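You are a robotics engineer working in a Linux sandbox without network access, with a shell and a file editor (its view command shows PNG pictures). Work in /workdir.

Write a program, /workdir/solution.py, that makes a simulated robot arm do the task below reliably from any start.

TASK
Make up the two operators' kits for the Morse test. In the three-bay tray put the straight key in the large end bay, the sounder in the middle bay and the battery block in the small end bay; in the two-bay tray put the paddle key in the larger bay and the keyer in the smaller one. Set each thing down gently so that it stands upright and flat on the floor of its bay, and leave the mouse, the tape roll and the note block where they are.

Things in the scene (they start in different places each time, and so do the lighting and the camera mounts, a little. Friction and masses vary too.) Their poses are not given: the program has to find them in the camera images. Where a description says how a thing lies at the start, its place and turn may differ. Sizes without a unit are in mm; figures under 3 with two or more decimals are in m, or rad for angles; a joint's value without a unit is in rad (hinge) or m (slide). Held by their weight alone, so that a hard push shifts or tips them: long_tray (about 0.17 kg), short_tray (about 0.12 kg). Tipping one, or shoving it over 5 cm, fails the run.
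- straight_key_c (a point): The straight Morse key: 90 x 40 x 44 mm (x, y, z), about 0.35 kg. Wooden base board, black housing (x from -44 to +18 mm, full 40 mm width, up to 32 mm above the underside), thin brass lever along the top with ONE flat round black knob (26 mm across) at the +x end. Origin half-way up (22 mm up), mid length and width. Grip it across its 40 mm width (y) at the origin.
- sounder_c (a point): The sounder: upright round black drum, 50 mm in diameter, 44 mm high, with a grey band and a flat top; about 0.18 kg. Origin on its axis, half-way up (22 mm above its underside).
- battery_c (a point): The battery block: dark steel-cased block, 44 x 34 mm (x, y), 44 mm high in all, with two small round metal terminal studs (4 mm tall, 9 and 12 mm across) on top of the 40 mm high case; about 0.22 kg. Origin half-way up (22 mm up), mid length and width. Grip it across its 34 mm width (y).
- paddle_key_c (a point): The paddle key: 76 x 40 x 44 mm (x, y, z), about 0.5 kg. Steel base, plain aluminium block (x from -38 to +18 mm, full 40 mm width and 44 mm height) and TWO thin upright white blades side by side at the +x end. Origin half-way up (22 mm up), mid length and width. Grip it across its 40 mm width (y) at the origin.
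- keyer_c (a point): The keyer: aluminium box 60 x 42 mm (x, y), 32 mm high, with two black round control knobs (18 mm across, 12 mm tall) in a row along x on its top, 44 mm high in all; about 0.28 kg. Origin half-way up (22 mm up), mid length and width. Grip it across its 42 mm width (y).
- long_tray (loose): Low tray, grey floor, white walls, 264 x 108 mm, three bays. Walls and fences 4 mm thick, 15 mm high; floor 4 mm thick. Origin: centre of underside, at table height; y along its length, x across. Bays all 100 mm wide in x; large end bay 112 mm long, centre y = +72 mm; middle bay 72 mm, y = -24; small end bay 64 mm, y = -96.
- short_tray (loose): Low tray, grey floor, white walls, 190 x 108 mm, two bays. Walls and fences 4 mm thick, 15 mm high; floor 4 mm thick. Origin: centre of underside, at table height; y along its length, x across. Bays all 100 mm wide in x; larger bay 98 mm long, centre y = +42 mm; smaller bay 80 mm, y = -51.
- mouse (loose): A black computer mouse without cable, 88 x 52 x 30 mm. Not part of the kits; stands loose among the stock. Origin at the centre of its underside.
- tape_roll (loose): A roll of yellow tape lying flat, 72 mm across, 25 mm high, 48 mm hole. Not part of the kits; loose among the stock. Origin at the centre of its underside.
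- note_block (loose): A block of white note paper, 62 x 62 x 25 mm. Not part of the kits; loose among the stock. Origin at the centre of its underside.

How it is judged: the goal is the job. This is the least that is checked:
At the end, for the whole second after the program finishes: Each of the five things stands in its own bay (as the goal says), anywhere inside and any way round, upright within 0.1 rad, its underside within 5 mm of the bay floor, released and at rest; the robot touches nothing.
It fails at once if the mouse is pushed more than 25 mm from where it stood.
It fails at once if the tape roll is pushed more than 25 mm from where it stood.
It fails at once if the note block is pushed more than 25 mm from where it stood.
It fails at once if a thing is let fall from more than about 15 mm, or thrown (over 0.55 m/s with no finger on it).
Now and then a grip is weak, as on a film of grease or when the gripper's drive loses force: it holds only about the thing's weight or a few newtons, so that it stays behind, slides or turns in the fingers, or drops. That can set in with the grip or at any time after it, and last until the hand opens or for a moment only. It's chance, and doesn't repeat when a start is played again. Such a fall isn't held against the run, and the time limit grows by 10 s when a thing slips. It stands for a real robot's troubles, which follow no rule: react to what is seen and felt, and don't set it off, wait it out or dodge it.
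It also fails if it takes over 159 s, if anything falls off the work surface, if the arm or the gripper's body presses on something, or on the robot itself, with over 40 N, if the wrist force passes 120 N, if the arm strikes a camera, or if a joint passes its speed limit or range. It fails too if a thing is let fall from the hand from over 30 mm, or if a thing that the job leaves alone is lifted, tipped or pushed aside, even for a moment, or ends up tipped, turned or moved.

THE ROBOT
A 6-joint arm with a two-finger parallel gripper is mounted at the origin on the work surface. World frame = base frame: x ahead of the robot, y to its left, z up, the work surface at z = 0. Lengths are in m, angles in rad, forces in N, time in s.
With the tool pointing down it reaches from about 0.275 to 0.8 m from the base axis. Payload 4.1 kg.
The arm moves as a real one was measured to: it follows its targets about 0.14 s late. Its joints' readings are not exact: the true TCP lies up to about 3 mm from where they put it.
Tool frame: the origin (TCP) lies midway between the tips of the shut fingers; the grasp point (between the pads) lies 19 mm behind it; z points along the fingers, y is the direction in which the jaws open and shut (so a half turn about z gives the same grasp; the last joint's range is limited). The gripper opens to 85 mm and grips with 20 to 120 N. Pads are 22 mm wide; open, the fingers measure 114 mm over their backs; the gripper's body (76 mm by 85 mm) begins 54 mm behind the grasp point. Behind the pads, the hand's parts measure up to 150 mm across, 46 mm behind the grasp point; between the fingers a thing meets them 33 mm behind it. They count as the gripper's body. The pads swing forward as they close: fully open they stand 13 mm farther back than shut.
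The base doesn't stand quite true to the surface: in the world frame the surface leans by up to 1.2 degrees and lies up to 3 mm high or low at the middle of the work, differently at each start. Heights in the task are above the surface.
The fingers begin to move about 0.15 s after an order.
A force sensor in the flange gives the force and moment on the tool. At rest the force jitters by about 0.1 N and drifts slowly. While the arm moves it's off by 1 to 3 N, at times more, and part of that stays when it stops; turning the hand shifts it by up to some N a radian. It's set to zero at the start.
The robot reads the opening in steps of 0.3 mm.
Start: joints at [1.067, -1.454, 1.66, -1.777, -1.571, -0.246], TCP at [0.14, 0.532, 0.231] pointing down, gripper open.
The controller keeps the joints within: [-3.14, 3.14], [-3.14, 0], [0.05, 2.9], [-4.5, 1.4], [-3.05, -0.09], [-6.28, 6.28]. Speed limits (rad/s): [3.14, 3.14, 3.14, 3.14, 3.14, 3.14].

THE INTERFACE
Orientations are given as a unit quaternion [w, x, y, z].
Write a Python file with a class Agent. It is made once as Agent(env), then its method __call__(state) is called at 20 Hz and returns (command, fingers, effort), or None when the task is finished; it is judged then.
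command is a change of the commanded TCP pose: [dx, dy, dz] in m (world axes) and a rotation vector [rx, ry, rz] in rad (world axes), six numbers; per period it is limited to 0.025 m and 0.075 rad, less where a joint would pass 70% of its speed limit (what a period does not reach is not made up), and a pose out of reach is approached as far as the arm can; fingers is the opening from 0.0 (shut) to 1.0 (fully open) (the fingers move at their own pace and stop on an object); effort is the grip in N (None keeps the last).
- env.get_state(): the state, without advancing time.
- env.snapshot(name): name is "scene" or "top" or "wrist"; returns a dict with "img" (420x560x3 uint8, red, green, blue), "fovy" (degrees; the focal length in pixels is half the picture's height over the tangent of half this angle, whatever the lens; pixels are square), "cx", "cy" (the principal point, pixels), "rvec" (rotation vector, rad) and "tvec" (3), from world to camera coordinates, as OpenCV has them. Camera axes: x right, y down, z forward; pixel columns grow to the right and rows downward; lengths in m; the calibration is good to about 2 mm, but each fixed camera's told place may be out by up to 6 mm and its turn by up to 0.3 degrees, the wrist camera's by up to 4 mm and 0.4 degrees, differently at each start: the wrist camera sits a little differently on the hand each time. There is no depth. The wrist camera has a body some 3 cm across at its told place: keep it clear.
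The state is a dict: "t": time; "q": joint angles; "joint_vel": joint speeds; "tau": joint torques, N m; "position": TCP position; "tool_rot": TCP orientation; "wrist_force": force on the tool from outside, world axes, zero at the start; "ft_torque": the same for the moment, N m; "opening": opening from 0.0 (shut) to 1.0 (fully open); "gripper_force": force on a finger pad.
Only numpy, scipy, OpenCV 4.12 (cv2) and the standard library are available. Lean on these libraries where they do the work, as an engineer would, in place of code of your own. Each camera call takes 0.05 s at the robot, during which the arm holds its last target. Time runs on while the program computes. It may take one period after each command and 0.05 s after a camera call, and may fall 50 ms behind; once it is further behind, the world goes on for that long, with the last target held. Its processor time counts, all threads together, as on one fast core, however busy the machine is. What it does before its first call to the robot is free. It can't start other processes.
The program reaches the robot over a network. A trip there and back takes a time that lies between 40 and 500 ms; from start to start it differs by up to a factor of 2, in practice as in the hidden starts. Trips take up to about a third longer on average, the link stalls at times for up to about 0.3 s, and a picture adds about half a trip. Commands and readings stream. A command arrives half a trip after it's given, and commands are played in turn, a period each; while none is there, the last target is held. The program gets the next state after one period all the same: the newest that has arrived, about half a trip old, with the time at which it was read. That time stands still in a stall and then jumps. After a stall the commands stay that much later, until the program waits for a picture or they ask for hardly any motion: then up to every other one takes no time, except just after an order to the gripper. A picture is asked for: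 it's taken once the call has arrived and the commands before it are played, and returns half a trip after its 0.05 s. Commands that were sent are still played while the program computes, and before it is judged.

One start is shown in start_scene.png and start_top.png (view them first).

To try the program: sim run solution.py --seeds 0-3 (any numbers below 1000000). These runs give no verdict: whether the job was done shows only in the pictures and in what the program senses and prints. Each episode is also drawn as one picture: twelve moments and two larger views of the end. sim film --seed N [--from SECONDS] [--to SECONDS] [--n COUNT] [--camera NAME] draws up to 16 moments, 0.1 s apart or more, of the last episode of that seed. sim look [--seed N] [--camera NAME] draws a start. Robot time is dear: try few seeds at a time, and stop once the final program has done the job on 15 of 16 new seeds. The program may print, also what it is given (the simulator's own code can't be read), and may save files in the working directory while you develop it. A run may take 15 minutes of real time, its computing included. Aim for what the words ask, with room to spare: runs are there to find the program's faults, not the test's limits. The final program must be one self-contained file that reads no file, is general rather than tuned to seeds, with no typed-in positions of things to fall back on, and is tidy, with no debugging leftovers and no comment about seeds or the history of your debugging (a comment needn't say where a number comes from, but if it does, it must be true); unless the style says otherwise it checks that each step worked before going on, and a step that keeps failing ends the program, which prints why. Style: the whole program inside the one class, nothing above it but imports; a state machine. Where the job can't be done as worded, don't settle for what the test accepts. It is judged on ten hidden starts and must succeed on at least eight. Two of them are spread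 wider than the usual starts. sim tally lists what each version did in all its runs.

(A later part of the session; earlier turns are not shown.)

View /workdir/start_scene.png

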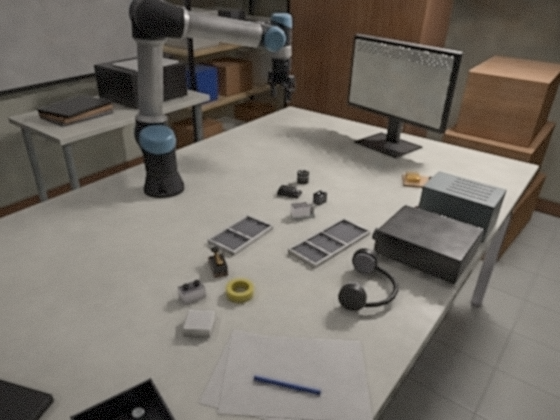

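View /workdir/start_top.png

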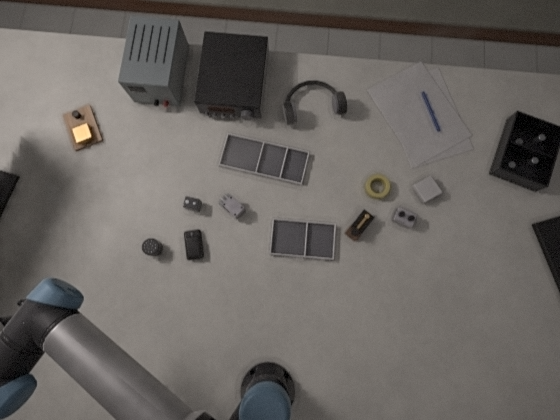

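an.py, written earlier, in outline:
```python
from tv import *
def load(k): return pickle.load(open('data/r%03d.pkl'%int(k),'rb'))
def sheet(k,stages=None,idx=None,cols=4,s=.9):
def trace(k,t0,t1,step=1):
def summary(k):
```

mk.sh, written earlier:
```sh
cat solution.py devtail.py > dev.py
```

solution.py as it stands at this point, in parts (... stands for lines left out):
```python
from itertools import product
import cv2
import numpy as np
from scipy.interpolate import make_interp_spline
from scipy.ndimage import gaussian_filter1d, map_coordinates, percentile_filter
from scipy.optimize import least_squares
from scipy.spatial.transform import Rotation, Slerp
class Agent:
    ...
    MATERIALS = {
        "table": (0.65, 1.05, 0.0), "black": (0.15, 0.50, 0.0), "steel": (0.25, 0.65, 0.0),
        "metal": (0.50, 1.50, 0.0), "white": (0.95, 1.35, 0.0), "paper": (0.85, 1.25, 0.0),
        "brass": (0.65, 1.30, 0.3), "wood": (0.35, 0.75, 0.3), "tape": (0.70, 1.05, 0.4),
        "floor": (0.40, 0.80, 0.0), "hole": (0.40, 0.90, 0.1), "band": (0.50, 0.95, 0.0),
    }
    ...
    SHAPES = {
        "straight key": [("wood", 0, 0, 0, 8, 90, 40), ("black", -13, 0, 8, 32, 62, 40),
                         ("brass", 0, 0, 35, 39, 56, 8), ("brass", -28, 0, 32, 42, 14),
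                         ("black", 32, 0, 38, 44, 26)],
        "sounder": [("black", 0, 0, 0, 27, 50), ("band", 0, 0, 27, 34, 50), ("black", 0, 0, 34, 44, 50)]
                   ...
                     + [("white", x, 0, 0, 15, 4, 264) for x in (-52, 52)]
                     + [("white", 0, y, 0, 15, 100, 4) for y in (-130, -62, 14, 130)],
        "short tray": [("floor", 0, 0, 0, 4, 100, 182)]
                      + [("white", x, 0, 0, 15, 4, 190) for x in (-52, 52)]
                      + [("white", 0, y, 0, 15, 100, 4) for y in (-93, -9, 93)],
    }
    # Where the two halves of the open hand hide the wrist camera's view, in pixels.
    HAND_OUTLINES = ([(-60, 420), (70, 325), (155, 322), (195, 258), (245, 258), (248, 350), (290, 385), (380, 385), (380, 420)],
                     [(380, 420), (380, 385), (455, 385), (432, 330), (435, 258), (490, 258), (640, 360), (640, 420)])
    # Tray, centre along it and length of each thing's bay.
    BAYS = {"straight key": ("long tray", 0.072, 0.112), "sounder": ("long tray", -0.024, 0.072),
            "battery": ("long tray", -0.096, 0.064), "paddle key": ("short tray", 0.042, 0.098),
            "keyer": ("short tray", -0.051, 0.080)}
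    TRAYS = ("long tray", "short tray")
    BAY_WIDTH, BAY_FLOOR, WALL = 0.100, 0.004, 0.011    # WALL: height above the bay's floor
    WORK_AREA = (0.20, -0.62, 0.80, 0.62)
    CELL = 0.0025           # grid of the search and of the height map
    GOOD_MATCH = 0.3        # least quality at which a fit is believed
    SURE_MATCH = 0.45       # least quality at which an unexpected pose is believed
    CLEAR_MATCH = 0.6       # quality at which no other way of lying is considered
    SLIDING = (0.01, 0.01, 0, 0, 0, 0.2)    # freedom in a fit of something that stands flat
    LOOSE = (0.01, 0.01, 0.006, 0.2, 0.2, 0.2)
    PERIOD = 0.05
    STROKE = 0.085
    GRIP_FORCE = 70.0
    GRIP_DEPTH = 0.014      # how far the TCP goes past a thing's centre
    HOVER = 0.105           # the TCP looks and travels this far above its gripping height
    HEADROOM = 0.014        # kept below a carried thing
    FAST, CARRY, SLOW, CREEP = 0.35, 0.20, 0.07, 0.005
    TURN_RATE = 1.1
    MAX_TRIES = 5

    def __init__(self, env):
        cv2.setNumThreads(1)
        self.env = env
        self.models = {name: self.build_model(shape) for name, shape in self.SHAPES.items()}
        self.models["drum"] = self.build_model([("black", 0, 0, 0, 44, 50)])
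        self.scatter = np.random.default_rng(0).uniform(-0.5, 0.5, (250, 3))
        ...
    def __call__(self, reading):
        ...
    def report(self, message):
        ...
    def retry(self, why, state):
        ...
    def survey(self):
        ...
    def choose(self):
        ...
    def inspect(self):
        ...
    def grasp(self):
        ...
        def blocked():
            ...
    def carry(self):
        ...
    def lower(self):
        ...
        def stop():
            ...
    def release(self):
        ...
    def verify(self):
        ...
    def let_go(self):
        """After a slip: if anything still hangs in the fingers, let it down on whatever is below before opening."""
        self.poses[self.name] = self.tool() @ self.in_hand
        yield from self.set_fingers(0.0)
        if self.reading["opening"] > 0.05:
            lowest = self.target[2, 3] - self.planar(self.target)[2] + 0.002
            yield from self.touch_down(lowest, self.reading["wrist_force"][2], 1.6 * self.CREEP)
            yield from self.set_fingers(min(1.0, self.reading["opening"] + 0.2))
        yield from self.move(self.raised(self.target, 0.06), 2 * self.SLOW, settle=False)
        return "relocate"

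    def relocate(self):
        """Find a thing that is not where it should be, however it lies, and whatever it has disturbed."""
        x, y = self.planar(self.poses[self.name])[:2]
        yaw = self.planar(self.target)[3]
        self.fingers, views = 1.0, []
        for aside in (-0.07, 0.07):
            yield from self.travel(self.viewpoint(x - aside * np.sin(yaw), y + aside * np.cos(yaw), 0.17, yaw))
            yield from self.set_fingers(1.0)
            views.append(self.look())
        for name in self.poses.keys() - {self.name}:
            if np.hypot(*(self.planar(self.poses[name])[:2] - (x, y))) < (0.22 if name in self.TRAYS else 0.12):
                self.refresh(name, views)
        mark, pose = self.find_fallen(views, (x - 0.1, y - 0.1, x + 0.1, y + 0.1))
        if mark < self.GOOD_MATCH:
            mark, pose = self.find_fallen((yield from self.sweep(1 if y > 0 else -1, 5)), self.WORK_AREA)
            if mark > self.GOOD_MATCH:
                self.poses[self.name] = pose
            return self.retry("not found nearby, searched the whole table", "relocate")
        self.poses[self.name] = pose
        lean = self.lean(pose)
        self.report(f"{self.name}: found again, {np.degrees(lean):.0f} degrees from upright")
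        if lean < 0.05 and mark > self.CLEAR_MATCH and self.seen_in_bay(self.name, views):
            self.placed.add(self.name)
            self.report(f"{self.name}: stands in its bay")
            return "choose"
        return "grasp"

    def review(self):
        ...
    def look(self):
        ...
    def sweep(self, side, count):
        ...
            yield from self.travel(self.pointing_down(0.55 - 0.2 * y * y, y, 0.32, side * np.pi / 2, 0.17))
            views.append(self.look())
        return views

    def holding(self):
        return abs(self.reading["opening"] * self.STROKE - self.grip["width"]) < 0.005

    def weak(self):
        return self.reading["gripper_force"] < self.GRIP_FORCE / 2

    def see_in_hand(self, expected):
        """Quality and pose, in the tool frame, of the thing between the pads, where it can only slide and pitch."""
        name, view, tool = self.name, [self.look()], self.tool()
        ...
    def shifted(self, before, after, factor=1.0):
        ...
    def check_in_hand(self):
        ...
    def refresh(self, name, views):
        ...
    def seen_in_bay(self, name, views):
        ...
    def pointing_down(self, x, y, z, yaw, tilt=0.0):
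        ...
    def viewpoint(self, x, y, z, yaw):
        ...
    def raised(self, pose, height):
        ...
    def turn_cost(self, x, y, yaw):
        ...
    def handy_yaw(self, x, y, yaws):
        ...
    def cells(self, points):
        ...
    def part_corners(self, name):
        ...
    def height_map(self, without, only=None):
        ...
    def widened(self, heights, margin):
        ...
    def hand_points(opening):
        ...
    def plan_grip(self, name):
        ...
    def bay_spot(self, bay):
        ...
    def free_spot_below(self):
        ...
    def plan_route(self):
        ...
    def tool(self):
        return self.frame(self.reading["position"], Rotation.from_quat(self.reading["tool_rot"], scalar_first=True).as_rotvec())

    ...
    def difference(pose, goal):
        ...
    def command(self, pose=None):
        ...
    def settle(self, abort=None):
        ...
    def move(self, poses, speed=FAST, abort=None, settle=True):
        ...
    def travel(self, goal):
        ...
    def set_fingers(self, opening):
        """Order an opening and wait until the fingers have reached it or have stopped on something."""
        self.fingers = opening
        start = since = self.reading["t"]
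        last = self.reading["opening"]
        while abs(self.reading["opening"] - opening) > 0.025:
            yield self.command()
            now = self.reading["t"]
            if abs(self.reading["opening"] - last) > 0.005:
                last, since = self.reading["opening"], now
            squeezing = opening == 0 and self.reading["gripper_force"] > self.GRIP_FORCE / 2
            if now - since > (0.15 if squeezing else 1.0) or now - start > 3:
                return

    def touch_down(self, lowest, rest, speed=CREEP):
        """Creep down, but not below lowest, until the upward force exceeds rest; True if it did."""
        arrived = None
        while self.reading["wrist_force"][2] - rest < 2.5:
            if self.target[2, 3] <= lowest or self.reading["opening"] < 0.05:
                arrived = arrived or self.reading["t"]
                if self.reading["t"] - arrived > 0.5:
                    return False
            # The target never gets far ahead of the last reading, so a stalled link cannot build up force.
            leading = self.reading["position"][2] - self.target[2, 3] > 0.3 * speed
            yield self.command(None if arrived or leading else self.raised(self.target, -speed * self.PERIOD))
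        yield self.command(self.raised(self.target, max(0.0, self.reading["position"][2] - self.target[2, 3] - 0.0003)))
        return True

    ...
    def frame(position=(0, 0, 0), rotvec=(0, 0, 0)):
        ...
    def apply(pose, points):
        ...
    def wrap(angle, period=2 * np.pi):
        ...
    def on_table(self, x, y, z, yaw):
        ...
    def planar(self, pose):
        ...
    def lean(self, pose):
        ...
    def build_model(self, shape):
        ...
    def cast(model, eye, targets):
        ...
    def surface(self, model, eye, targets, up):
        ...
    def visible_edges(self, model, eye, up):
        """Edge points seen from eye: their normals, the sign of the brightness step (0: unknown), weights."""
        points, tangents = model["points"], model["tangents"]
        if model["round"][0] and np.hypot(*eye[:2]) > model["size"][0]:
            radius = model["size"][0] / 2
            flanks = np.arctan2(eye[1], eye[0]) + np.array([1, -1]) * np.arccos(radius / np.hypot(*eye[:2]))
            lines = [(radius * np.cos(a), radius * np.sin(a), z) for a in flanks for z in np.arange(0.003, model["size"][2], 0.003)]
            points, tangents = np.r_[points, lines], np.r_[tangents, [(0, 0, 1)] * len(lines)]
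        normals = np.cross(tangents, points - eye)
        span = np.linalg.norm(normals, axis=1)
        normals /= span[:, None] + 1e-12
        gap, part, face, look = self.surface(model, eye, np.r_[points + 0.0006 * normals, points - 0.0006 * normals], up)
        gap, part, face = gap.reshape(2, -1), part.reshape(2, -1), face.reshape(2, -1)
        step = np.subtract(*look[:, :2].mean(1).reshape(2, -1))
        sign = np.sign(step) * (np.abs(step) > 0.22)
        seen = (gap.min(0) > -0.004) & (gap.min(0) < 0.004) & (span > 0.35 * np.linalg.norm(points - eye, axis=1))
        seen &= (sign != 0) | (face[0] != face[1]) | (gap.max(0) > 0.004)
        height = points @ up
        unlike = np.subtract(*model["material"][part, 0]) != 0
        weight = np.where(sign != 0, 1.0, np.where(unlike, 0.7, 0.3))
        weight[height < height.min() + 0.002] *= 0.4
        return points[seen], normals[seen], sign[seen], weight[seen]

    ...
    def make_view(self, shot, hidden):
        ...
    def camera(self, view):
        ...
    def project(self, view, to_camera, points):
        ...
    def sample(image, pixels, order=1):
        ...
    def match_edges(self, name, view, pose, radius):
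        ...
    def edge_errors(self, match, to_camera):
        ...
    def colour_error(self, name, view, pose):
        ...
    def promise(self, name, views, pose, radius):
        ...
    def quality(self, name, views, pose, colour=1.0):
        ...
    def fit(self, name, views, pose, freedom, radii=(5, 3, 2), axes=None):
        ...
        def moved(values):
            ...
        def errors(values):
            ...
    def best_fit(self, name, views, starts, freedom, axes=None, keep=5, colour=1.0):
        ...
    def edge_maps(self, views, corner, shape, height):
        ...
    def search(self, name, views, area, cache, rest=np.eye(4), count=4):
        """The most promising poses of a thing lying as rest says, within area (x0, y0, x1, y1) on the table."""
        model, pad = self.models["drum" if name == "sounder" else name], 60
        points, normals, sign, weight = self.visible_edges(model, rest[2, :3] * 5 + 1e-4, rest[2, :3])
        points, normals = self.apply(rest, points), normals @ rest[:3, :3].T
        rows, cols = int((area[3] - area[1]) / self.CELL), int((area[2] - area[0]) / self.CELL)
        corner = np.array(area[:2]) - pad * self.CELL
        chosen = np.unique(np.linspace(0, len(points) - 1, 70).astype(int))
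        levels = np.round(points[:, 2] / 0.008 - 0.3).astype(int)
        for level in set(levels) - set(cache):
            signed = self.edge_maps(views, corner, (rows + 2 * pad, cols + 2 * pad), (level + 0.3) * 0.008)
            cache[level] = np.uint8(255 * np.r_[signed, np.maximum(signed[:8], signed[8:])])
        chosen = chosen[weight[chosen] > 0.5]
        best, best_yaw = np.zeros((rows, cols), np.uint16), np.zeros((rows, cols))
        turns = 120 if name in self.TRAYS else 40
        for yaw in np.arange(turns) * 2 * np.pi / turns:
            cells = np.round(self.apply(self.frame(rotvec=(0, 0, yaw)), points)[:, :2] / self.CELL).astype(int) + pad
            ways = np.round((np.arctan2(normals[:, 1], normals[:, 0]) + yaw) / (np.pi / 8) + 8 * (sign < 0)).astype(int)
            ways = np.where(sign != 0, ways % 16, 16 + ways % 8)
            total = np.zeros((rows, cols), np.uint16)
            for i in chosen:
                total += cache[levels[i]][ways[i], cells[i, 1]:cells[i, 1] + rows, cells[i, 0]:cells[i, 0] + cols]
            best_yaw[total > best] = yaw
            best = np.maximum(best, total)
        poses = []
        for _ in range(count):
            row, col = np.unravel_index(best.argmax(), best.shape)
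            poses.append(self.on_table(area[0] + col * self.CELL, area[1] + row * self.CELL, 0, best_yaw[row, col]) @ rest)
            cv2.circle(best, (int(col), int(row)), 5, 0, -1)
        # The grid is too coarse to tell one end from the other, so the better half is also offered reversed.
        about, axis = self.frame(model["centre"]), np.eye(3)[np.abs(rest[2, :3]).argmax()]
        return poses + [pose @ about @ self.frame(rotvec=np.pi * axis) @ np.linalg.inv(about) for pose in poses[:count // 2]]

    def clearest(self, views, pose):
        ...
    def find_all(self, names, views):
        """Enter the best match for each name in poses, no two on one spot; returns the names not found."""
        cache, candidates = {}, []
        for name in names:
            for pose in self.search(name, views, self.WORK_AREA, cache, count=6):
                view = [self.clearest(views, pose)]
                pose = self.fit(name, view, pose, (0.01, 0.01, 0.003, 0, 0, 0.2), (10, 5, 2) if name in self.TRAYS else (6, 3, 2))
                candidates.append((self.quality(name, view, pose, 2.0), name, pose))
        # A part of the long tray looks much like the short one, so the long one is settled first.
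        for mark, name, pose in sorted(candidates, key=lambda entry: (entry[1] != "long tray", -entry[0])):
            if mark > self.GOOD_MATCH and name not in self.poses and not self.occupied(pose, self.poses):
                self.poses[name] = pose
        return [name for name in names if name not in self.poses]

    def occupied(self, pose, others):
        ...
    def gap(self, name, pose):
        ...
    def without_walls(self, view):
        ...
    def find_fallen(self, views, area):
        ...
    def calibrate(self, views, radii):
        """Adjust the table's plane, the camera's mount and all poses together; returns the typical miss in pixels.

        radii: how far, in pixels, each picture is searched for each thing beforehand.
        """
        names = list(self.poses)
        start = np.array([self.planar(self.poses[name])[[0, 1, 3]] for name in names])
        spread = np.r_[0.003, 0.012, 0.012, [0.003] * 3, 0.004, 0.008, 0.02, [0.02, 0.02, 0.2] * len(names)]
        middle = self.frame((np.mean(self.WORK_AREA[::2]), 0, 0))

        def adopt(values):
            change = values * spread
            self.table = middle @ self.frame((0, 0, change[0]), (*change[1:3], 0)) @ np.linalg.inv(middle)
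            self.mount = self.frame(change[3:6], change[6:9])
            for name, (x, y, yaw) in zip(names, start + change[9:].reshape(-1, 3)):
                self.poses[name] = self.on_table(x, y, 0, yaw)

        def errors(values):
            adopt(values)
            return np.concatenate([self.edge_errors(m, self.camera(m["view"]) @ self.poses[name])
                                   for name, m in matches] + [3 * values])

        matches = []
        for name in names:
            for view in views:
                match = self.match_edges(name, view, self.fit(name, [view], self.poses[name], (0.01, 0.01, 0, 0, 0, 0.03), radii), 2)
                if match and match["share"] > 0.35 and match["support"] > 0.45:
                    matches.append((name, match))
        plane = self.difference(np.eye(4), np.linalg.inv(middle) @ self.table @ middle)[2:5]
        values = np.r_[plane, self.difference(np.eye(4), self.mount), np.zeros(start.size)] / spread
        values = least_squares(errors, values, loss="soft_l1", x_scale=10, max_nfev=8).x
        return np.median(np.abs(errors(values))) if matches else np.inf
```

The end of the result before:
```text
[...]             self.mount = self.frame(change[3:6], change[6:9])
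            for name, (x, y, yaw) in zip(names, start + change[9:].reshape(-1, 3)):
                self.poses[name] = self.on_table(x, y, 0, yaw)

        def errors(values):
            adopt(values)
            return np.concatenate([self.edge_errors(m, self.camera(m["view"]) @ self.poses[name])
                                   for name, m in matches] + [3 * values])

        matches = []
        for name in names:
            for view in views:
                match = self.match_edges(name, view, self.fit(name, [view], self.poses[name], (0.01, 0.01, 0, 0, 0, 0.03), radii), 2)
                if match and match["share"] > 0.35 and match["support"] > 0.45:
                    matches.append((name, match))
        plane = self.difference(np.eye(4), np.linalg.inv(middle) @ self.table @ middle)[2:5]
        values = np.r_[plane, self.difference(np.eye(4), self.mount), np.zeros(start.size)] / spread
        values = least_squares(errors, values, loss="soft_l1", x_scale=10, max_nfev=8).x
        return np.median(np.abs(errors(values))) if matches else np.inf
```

```bash
cd /workdir; python3 -c "
from an import *
s=load(17)[0]; i=[k for k,r in enumerate(s) if r['stage']=='relocate']; print(i[:9]); sheet(17,idx=[i[0]-2,i[0]-1,i[0],i[1],i[7],i[8]],cols=2,s=1.5)
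a=Agent(None); a.table=s[-1]['table']; print(sorted([(round(n[3],2),n[2],int(np.degrees(a.lean(n[4])))) for n in load(17)[2] if n[0]==i[1]])[::-1][:10])"
```

View /workdir/m.png

```text
[19, 20, 21, 22, 23, 24, 25, 26, 27]
[(np.float64(0.84), 'short tray', 0), (np.float64(0.75), 'long tray', 0), (np.float64(0.4), 'straight key', 114), (np.float64(0.39), 'straight key', 90), (np.float64(0.36), 'straight key', 90), (np.float64(0.34), 'straight key', 112), (np.float64(0.33), 'straight key', 111), (np.float64(0.32), 'straight key', 162), (np.float64(0.32), 'straight key', 162), (np.float64(0.32), 'straight key', 97)]
```

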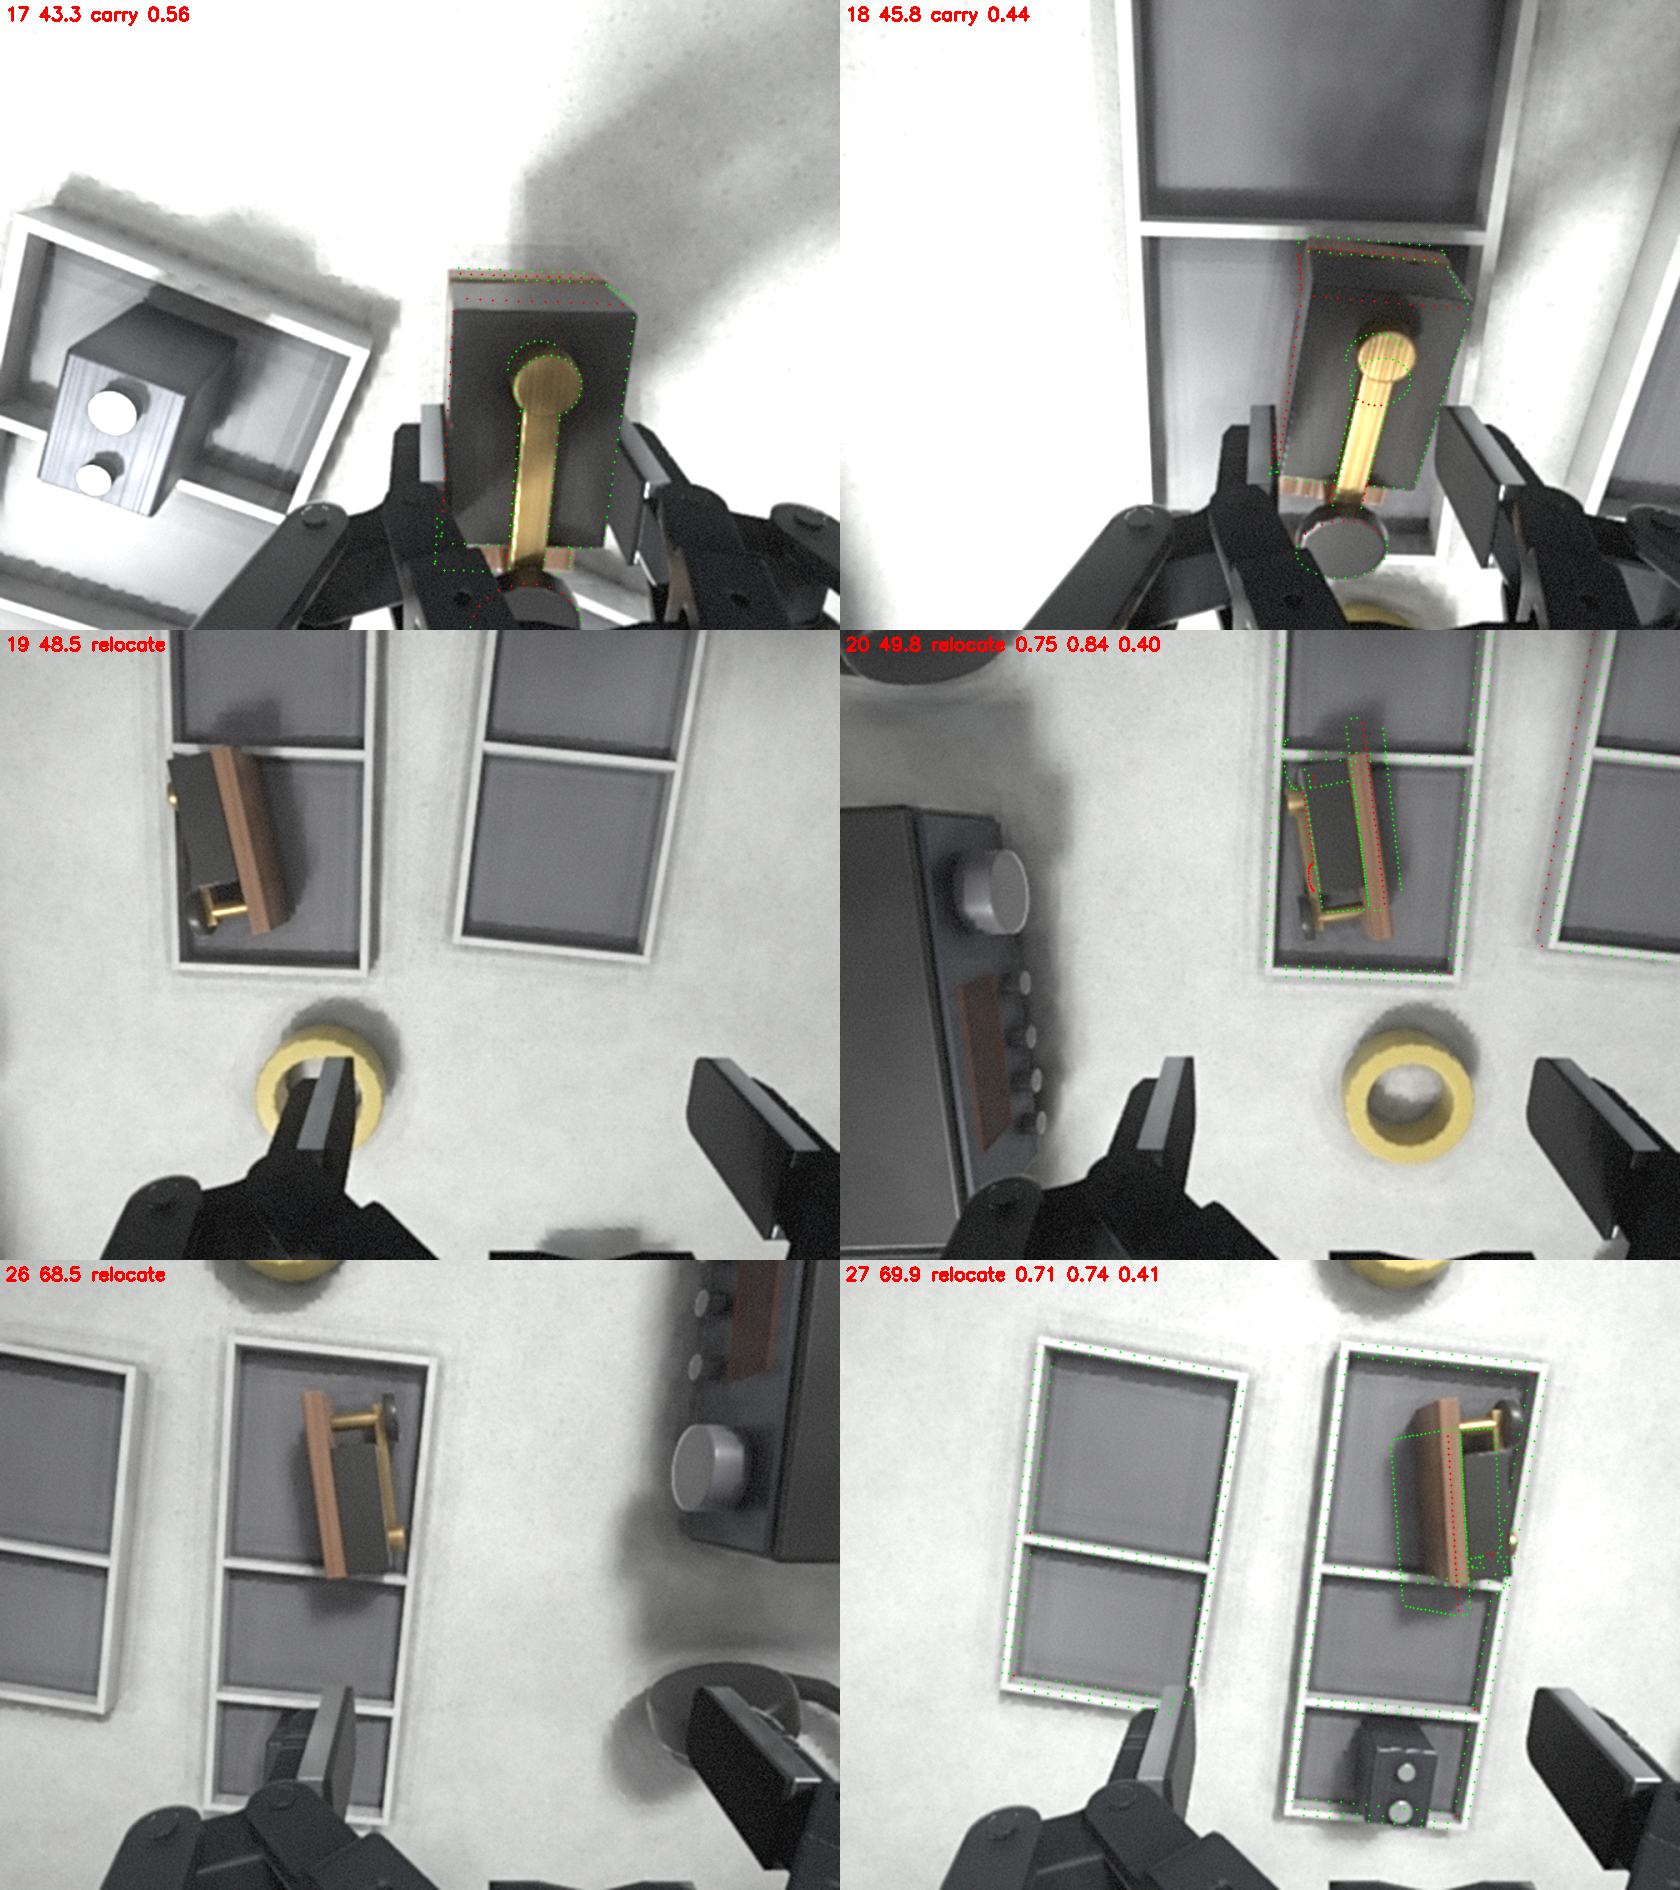

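```bash
cd /workdir; sim film --seed 13 --from 45.0 --to 48 --n 16 --camera wrist; python3 -c "
from an import *
trace(17,45,48,2)"
```

```bash
cd /workdir; cp $(ls -t pics/part* | head -1) m.png
```

View /workdir/m.png

```text
picture: /workdir/pics/part_2_13.png
45.05 carry    [531.6  86.7  37.2] lead 0.5 F [ 4.8  0.1 -3.6] M [ 0.06  0.08 -0.15] op 38.6/0 g 73.0
45.15 carry    [539.3  97.7  37.2] lead 0.4 F [ 4.2 -0.9 -3.6] M [ 0.05  0.07 -0.12] op 38.6/0 g 73.0
45.24 carry    [548.7 105.9  37.2] lead 0.4 F [ 4.1 -1.  -3.3] M [ 0.    0.03 -0.12] op 38.6/0 g 73.0
45.34 carry    [559.9 114.1  37.2] lead 0.4 F [ 4.2 -0.2 -4.2] M [-0.02  0.   -0.14] op 38.6/0 g 73.0
45.44 carry    [571.5 121.9  37.4] lead 0.1 F [ 4.4  1.3 -0.2] M [-0.01 -0.02 -0.13] op 44.0/0 g 0.0
45.54 carry    [581.9 129.   37.4] lead 0.0 F [ 6.2 -0.9 -0.2] M [ 0.03 -0.04 -0.13] op 44.0/0 g 0.2
45.65 carry    [586.2 132.1  37.3] lead 0.1 F [ 4.5 -0.1  0.2] M [-0.06  0.1  -0.13] op 44.0/0 g 0.2
45.73 carry    [587.  132.7  37.2] lead 0.1 F [ 4.2 -0.6 -0.2] M [-0.08  0.14 -0.15] op 44.0/0 g 0.3
46.37 let_go   [587.7 132.9  37.7] lead -0.3 F [ 4.8 -0.5  3.2] M [-0.02  0.05 -0.17] op 2.4/0 g 68.9
46.46 let_go   [587.7 132.9  37.7] lead -0.3 F [ 4.6 -0.7  3.2] M [-0.02  0.05 -0.18] op 2.4/0 g 68.9
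46.56 let_go   [587.7 132.9  37.7] lead 0.2 F [ 4.8 -0.5  3.2] M [-0.02  0.05 -0.18] op 2.4/0 g 68.9
46.67 let_go   [587.7 132.9  37.7] lead 5.2 F [ 4.7 -0.5  2.9] M [-0.02  0.01 -0.17] op 2.4/0 g 68.9
46.76 let_go   [587.4 132.9  37.9] lead 17.0 F [ 5.1 -0.3 -2.8] M [-0.03 -0.02 -0.15] op 2.1/0 g 68.7
46.86 let_go   [587.1 132.9  41.3] lead 27.5 F [ 4.8 -0.2 -3.7] M [-0.   -0.   -0.15] op 2.1/0 g 68.6
46.97 let_go   [587.2 132.9  51.6] lead 31.1 F [ 4.  -1.1 -3.7] M [-0.01 -0.01 -0.15] op 2.1/0 g 68.7
47.06 let_go   [587.3 132.9  63.4] lead 30.5 F [ 4.9 -1.1 -5. ] M [-0.01 -0.   -0.14] op 2.1/0 g 68.7
47.17 let_go   [587.4 132.9  78.1] lead 19.2 F [ 4.7  0.2 -1.8] M [-0.02 -0.   -0.14] op 2.1/0 g 68.7
47.27 relocate [587.5 132.9  89.4] lead 8.0 F [ 5.2 -0.1 -1.3] M [-0.01  0.   -0.14] op 2.1/85 g 68.8
47.37 relocate [587.5 132.9  95.1] lead 3.2 F [ 4.3 -0.1 -2.2] M [-0.01 -0.   -0.14] op 2.1/85 g 68.8
47.47 relocate [587.3 133.   96.7] lead 5.2 F [ 5.  -0.3 -2.7] M [-0.01 -0.02 -0.15] op 2.1/85 g 68.8
47.56 relocate [586.4 133.5  97.8] lead 13.1 F [ 5.1  0.1 -0.4] M [-0.06 -0.06 -0.14] op 14.1/85 g 0.0
47.67 relocate [582.3 136.3 101.3] lead 24.2 F [ 5.9 -1.5 -0.2] M [-0.1  -0.11 -0.15] op 30.3/85 g 0.0
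47.76 relocate [573.8 142.1 108. ] lead 34.3 F [ 6.  -1.6 -0.4] M [-0.08 -0.13 -0.14] op 43.7/85 g 0.0
47.87 relocate [557.3 153.8 121.4] lead 35.3 F [ 5.9  0.8 -0.9] M [ 0.01 -0.09 -0.14] op 59.6/85 g 0.0
47.96 relocate [540.  166.1 135.6] lead 30.0 F [ 6.5  1.9 -0.6] M [ 0.14 -0.03 -0.16] op 72.5/85 g 0.0
```

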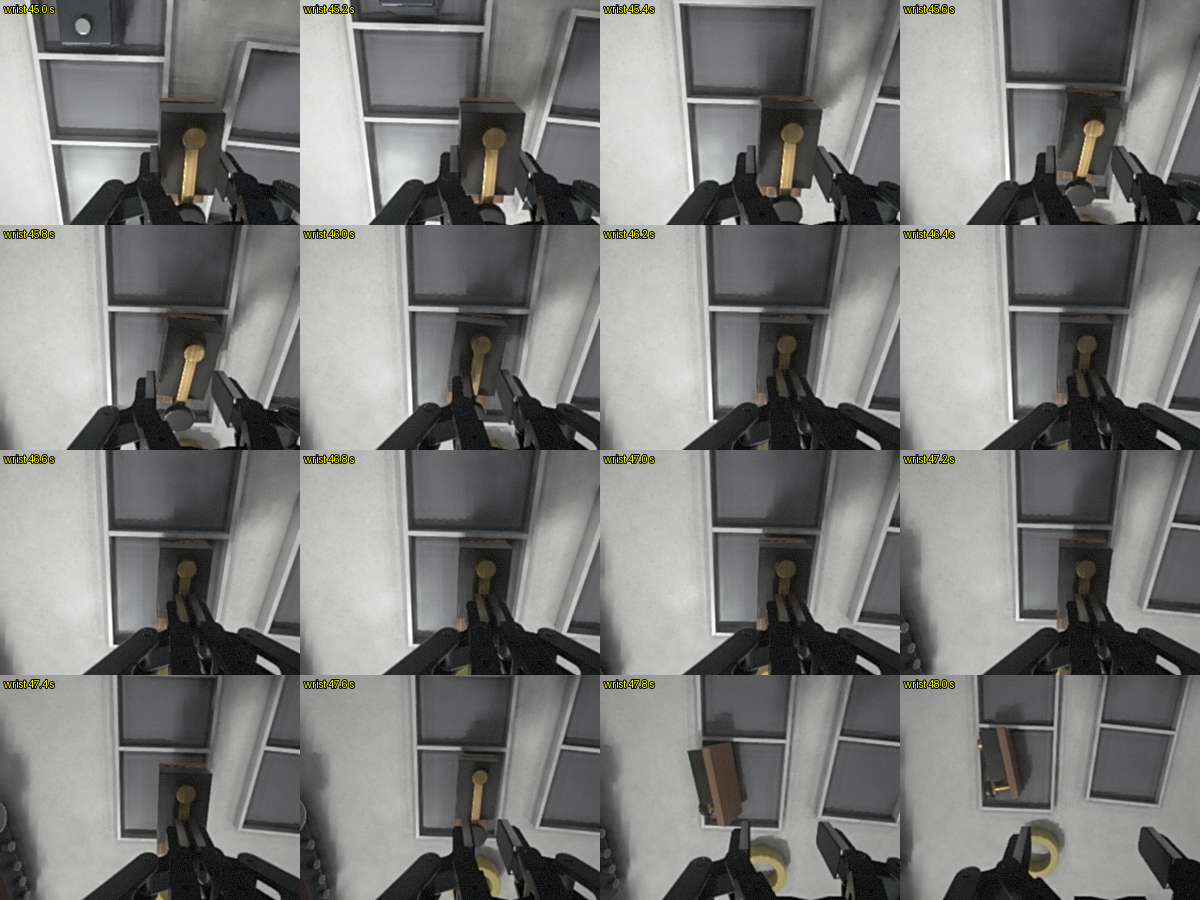

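```bash
cd /workdir; python3 -c "
from an import *
for k in (9,10,15,16): print(k,min(l['opening'] for l in load(k)[1]))"
python3 - <<'E'
s=open('solution.py').read()
def rep(a,b,n=1):
    global s
    assert s.count(a)==n,(a,s.count(a)); s=s.replace(a,b)
rep('''        if self.reading["opening"] > 0.05:
''','''        if not self.empty():
''')
rep('''            yield from self.set_fingers(min(1.0, self.reading["opening"] + 0.2))
''','''        yield from self.set_fingers(min(1.0, self.reading["opening"] + 0.2))
''')
rep('or self.reading["opening"] < 0.05:','or self.empty():')
rep('''    def weak(self):''','''    def empty(self):
        """Whether the fingers have shut on nothing, not even on the straight key's thin lever."""
        return self.reading["opening"] < 0.01

    def weak(self):''')
rep('while abs(self.reading["opening"] - opening) > 0.025:','while abs(self.reading["opening"] - opening) > (0.025 if opening else 0.01):')
rep('''            mark, pose = self.find_fallen((yield from self.sweep(1 if y > 0 else -1, 5)), self.WORK_AREA)
''','''            side = np.sign(self.handy_yaw(x, y, (np.pi / 2, -np.pi / 2)))
            mark, pose = self.find_fallen((yield from self.sweep(side, 5)), self.WORK_AREA)
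''')
rep('''max_nfev=8).x
''','''max_nfev=8).x
        adopt(values)
''')
# the search's padding and the grille's spin are shared facts, the long lines are wrapped
rep('''    HAND_OUTLINES = ([(-60, 420), (70, 325), (155, 322), (195, 258), (245, 258), (248, 350), (290, 385), (380, 385), (380, 420)],
                     [(380, 420), (380, 385), (455, 385), (432, 330), (435, 258), (490, 258), (640, 360), (640, 420)])''',
'''    HAND_OUTLINES = (
        [(-60, 420), (70, 325), (155, 322), (195, 258), (245, 258), (248, 350), (290, 385), (380, 385), (380, 420)],
        [(380, 420), (380, 385), (455, 385), (432, 330), (435, 258), (490, 258), (640, 360), (640, 420)])''')
rep('''                pose = self.fit(name, view, pose, (0.01, 0.01, 0.003, 0, 0, 0.2), (10, 5, 2) if name in self.TRAYS else (6, 3, 2))
''','''                radii = (10, 5, 2) if name in self.TRAYS else (6, 3, 2)
                pose = self.fit(name, view, pose, (0.01, 0.01, 0.003, 0, 0, 0.2), radii)
''')
rep('''                match = self.match_edges(name, view, self.fit(name, [view], self.poses[name], (0.01, 0.01, 0, 0, 0, 0.03), radii), 2)
''','''                pose = self.fit(name, [view], self.poses[name], (0.01, 0.01, 0, 0, 0, 0.03), radii)
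                match = self.match_edges(name, view, pose, 2)
''')
rep('''        return poses + [pose @ about @ self.frame(rotvec=np.pi * axis) @ np.linalg.inv(about) for pose in poses[:count // 2]]''',
'''        reverse = about @ self.frame(rotvec=np.pi * axis) @ np.linalg.inv(about)
        return poses + [pose @ reverse for pose in poses[:count // 2]]''')
rep('''        return self.frame(self.reading["position"], Rotation.from_quat(self.reading["tool_rot"], scalar_first=True).as_rotvec())''',
'''        turn = Rotation.from_quat(self.reading["tool_rot"], scalar_first=True)
        return self.frame(self.reading["position"], turn.as_rotvec())''')
rep('''            lines = [(radius * np.cos(a), radius * np.sin(a), z) for a in flanks for z in np.arange(0.003, model["size"][2], 0.003)]''',
'''            lines = [(radius * np.cos(a), radius * np.sin(a), z)
                     for a in flanks for z in np.arange(0.003, model["size"][2], 0.003)]''')
rep('''    LOOSE = (0.01, 0.01, 0.006, 0.2, 0.2, 0.2)
''','''    LOOSE = (0.01, 0.01, 0.006, 0.2, 0.2, 0.2)    # and of something that leans
''')
rep('0.35, 0.20, 0.07, 0.005\n','0.35, 0.20, 0.07, 0.005    # m/s\n')
rep('TURN_RATE = 1.1\n','TURN_RATE = 1.1         # rad/s\n')
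rep('MAX_TRIES = 5\n','MAX_TRIES = 5           # setbacks allowed for the survey and for each thing\n')
open('solution.py','w').write(s)
E
sh mk.sh; cat dev.py inj.py > drop.py; python3 -m pyflakes solution.py 2>/dev/null; sim run drop.py --seeds 13
```

```text
9 0.0
10 0.0
15 0.0
16 0.11983606557377048
seed 13: ran (153.33 s, 19.56 s of it while the program computed)
  peaks (forces smoothed over 0.04 s; joint_speed as a share of its limit): {'wrist_N': 17.01, 'joint_speed': 0.54}
  printed:
    data/r018.pkl
     21.5 s: battery: the grip gave way, putting it down to grip afresh
      inject drop battery 33.2
     33.8 s: battery: slipped from the fingers
     38.1 s: battery: found again, 23 degrees from upright
     51.8 s: battery: stands in its bay
      inject drop straight key 62.5
     63.2 s: straight key: the grip gave way over its bay
     64.3 s: straight key: slipped from the fingers
     69.0 s: straight key: found again, 0 degrees from upright
     83.1 s: straight key: stands in its bay
      inject drop paddle key 93.2
     93.9 s: paddle key: slipped from the fingers
     98.3 s: paddle key: found again, 18 degrees from upright
    113.5 s: paddle key: stands in its bay
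    131.9 s: sounder: stands in its bay
    148.0 s: keyer: stands in its bay
    151.8 s: both kits are complete
seed 13 drawn, picture: /workdir/pics/film_25_13.png
1 run
```

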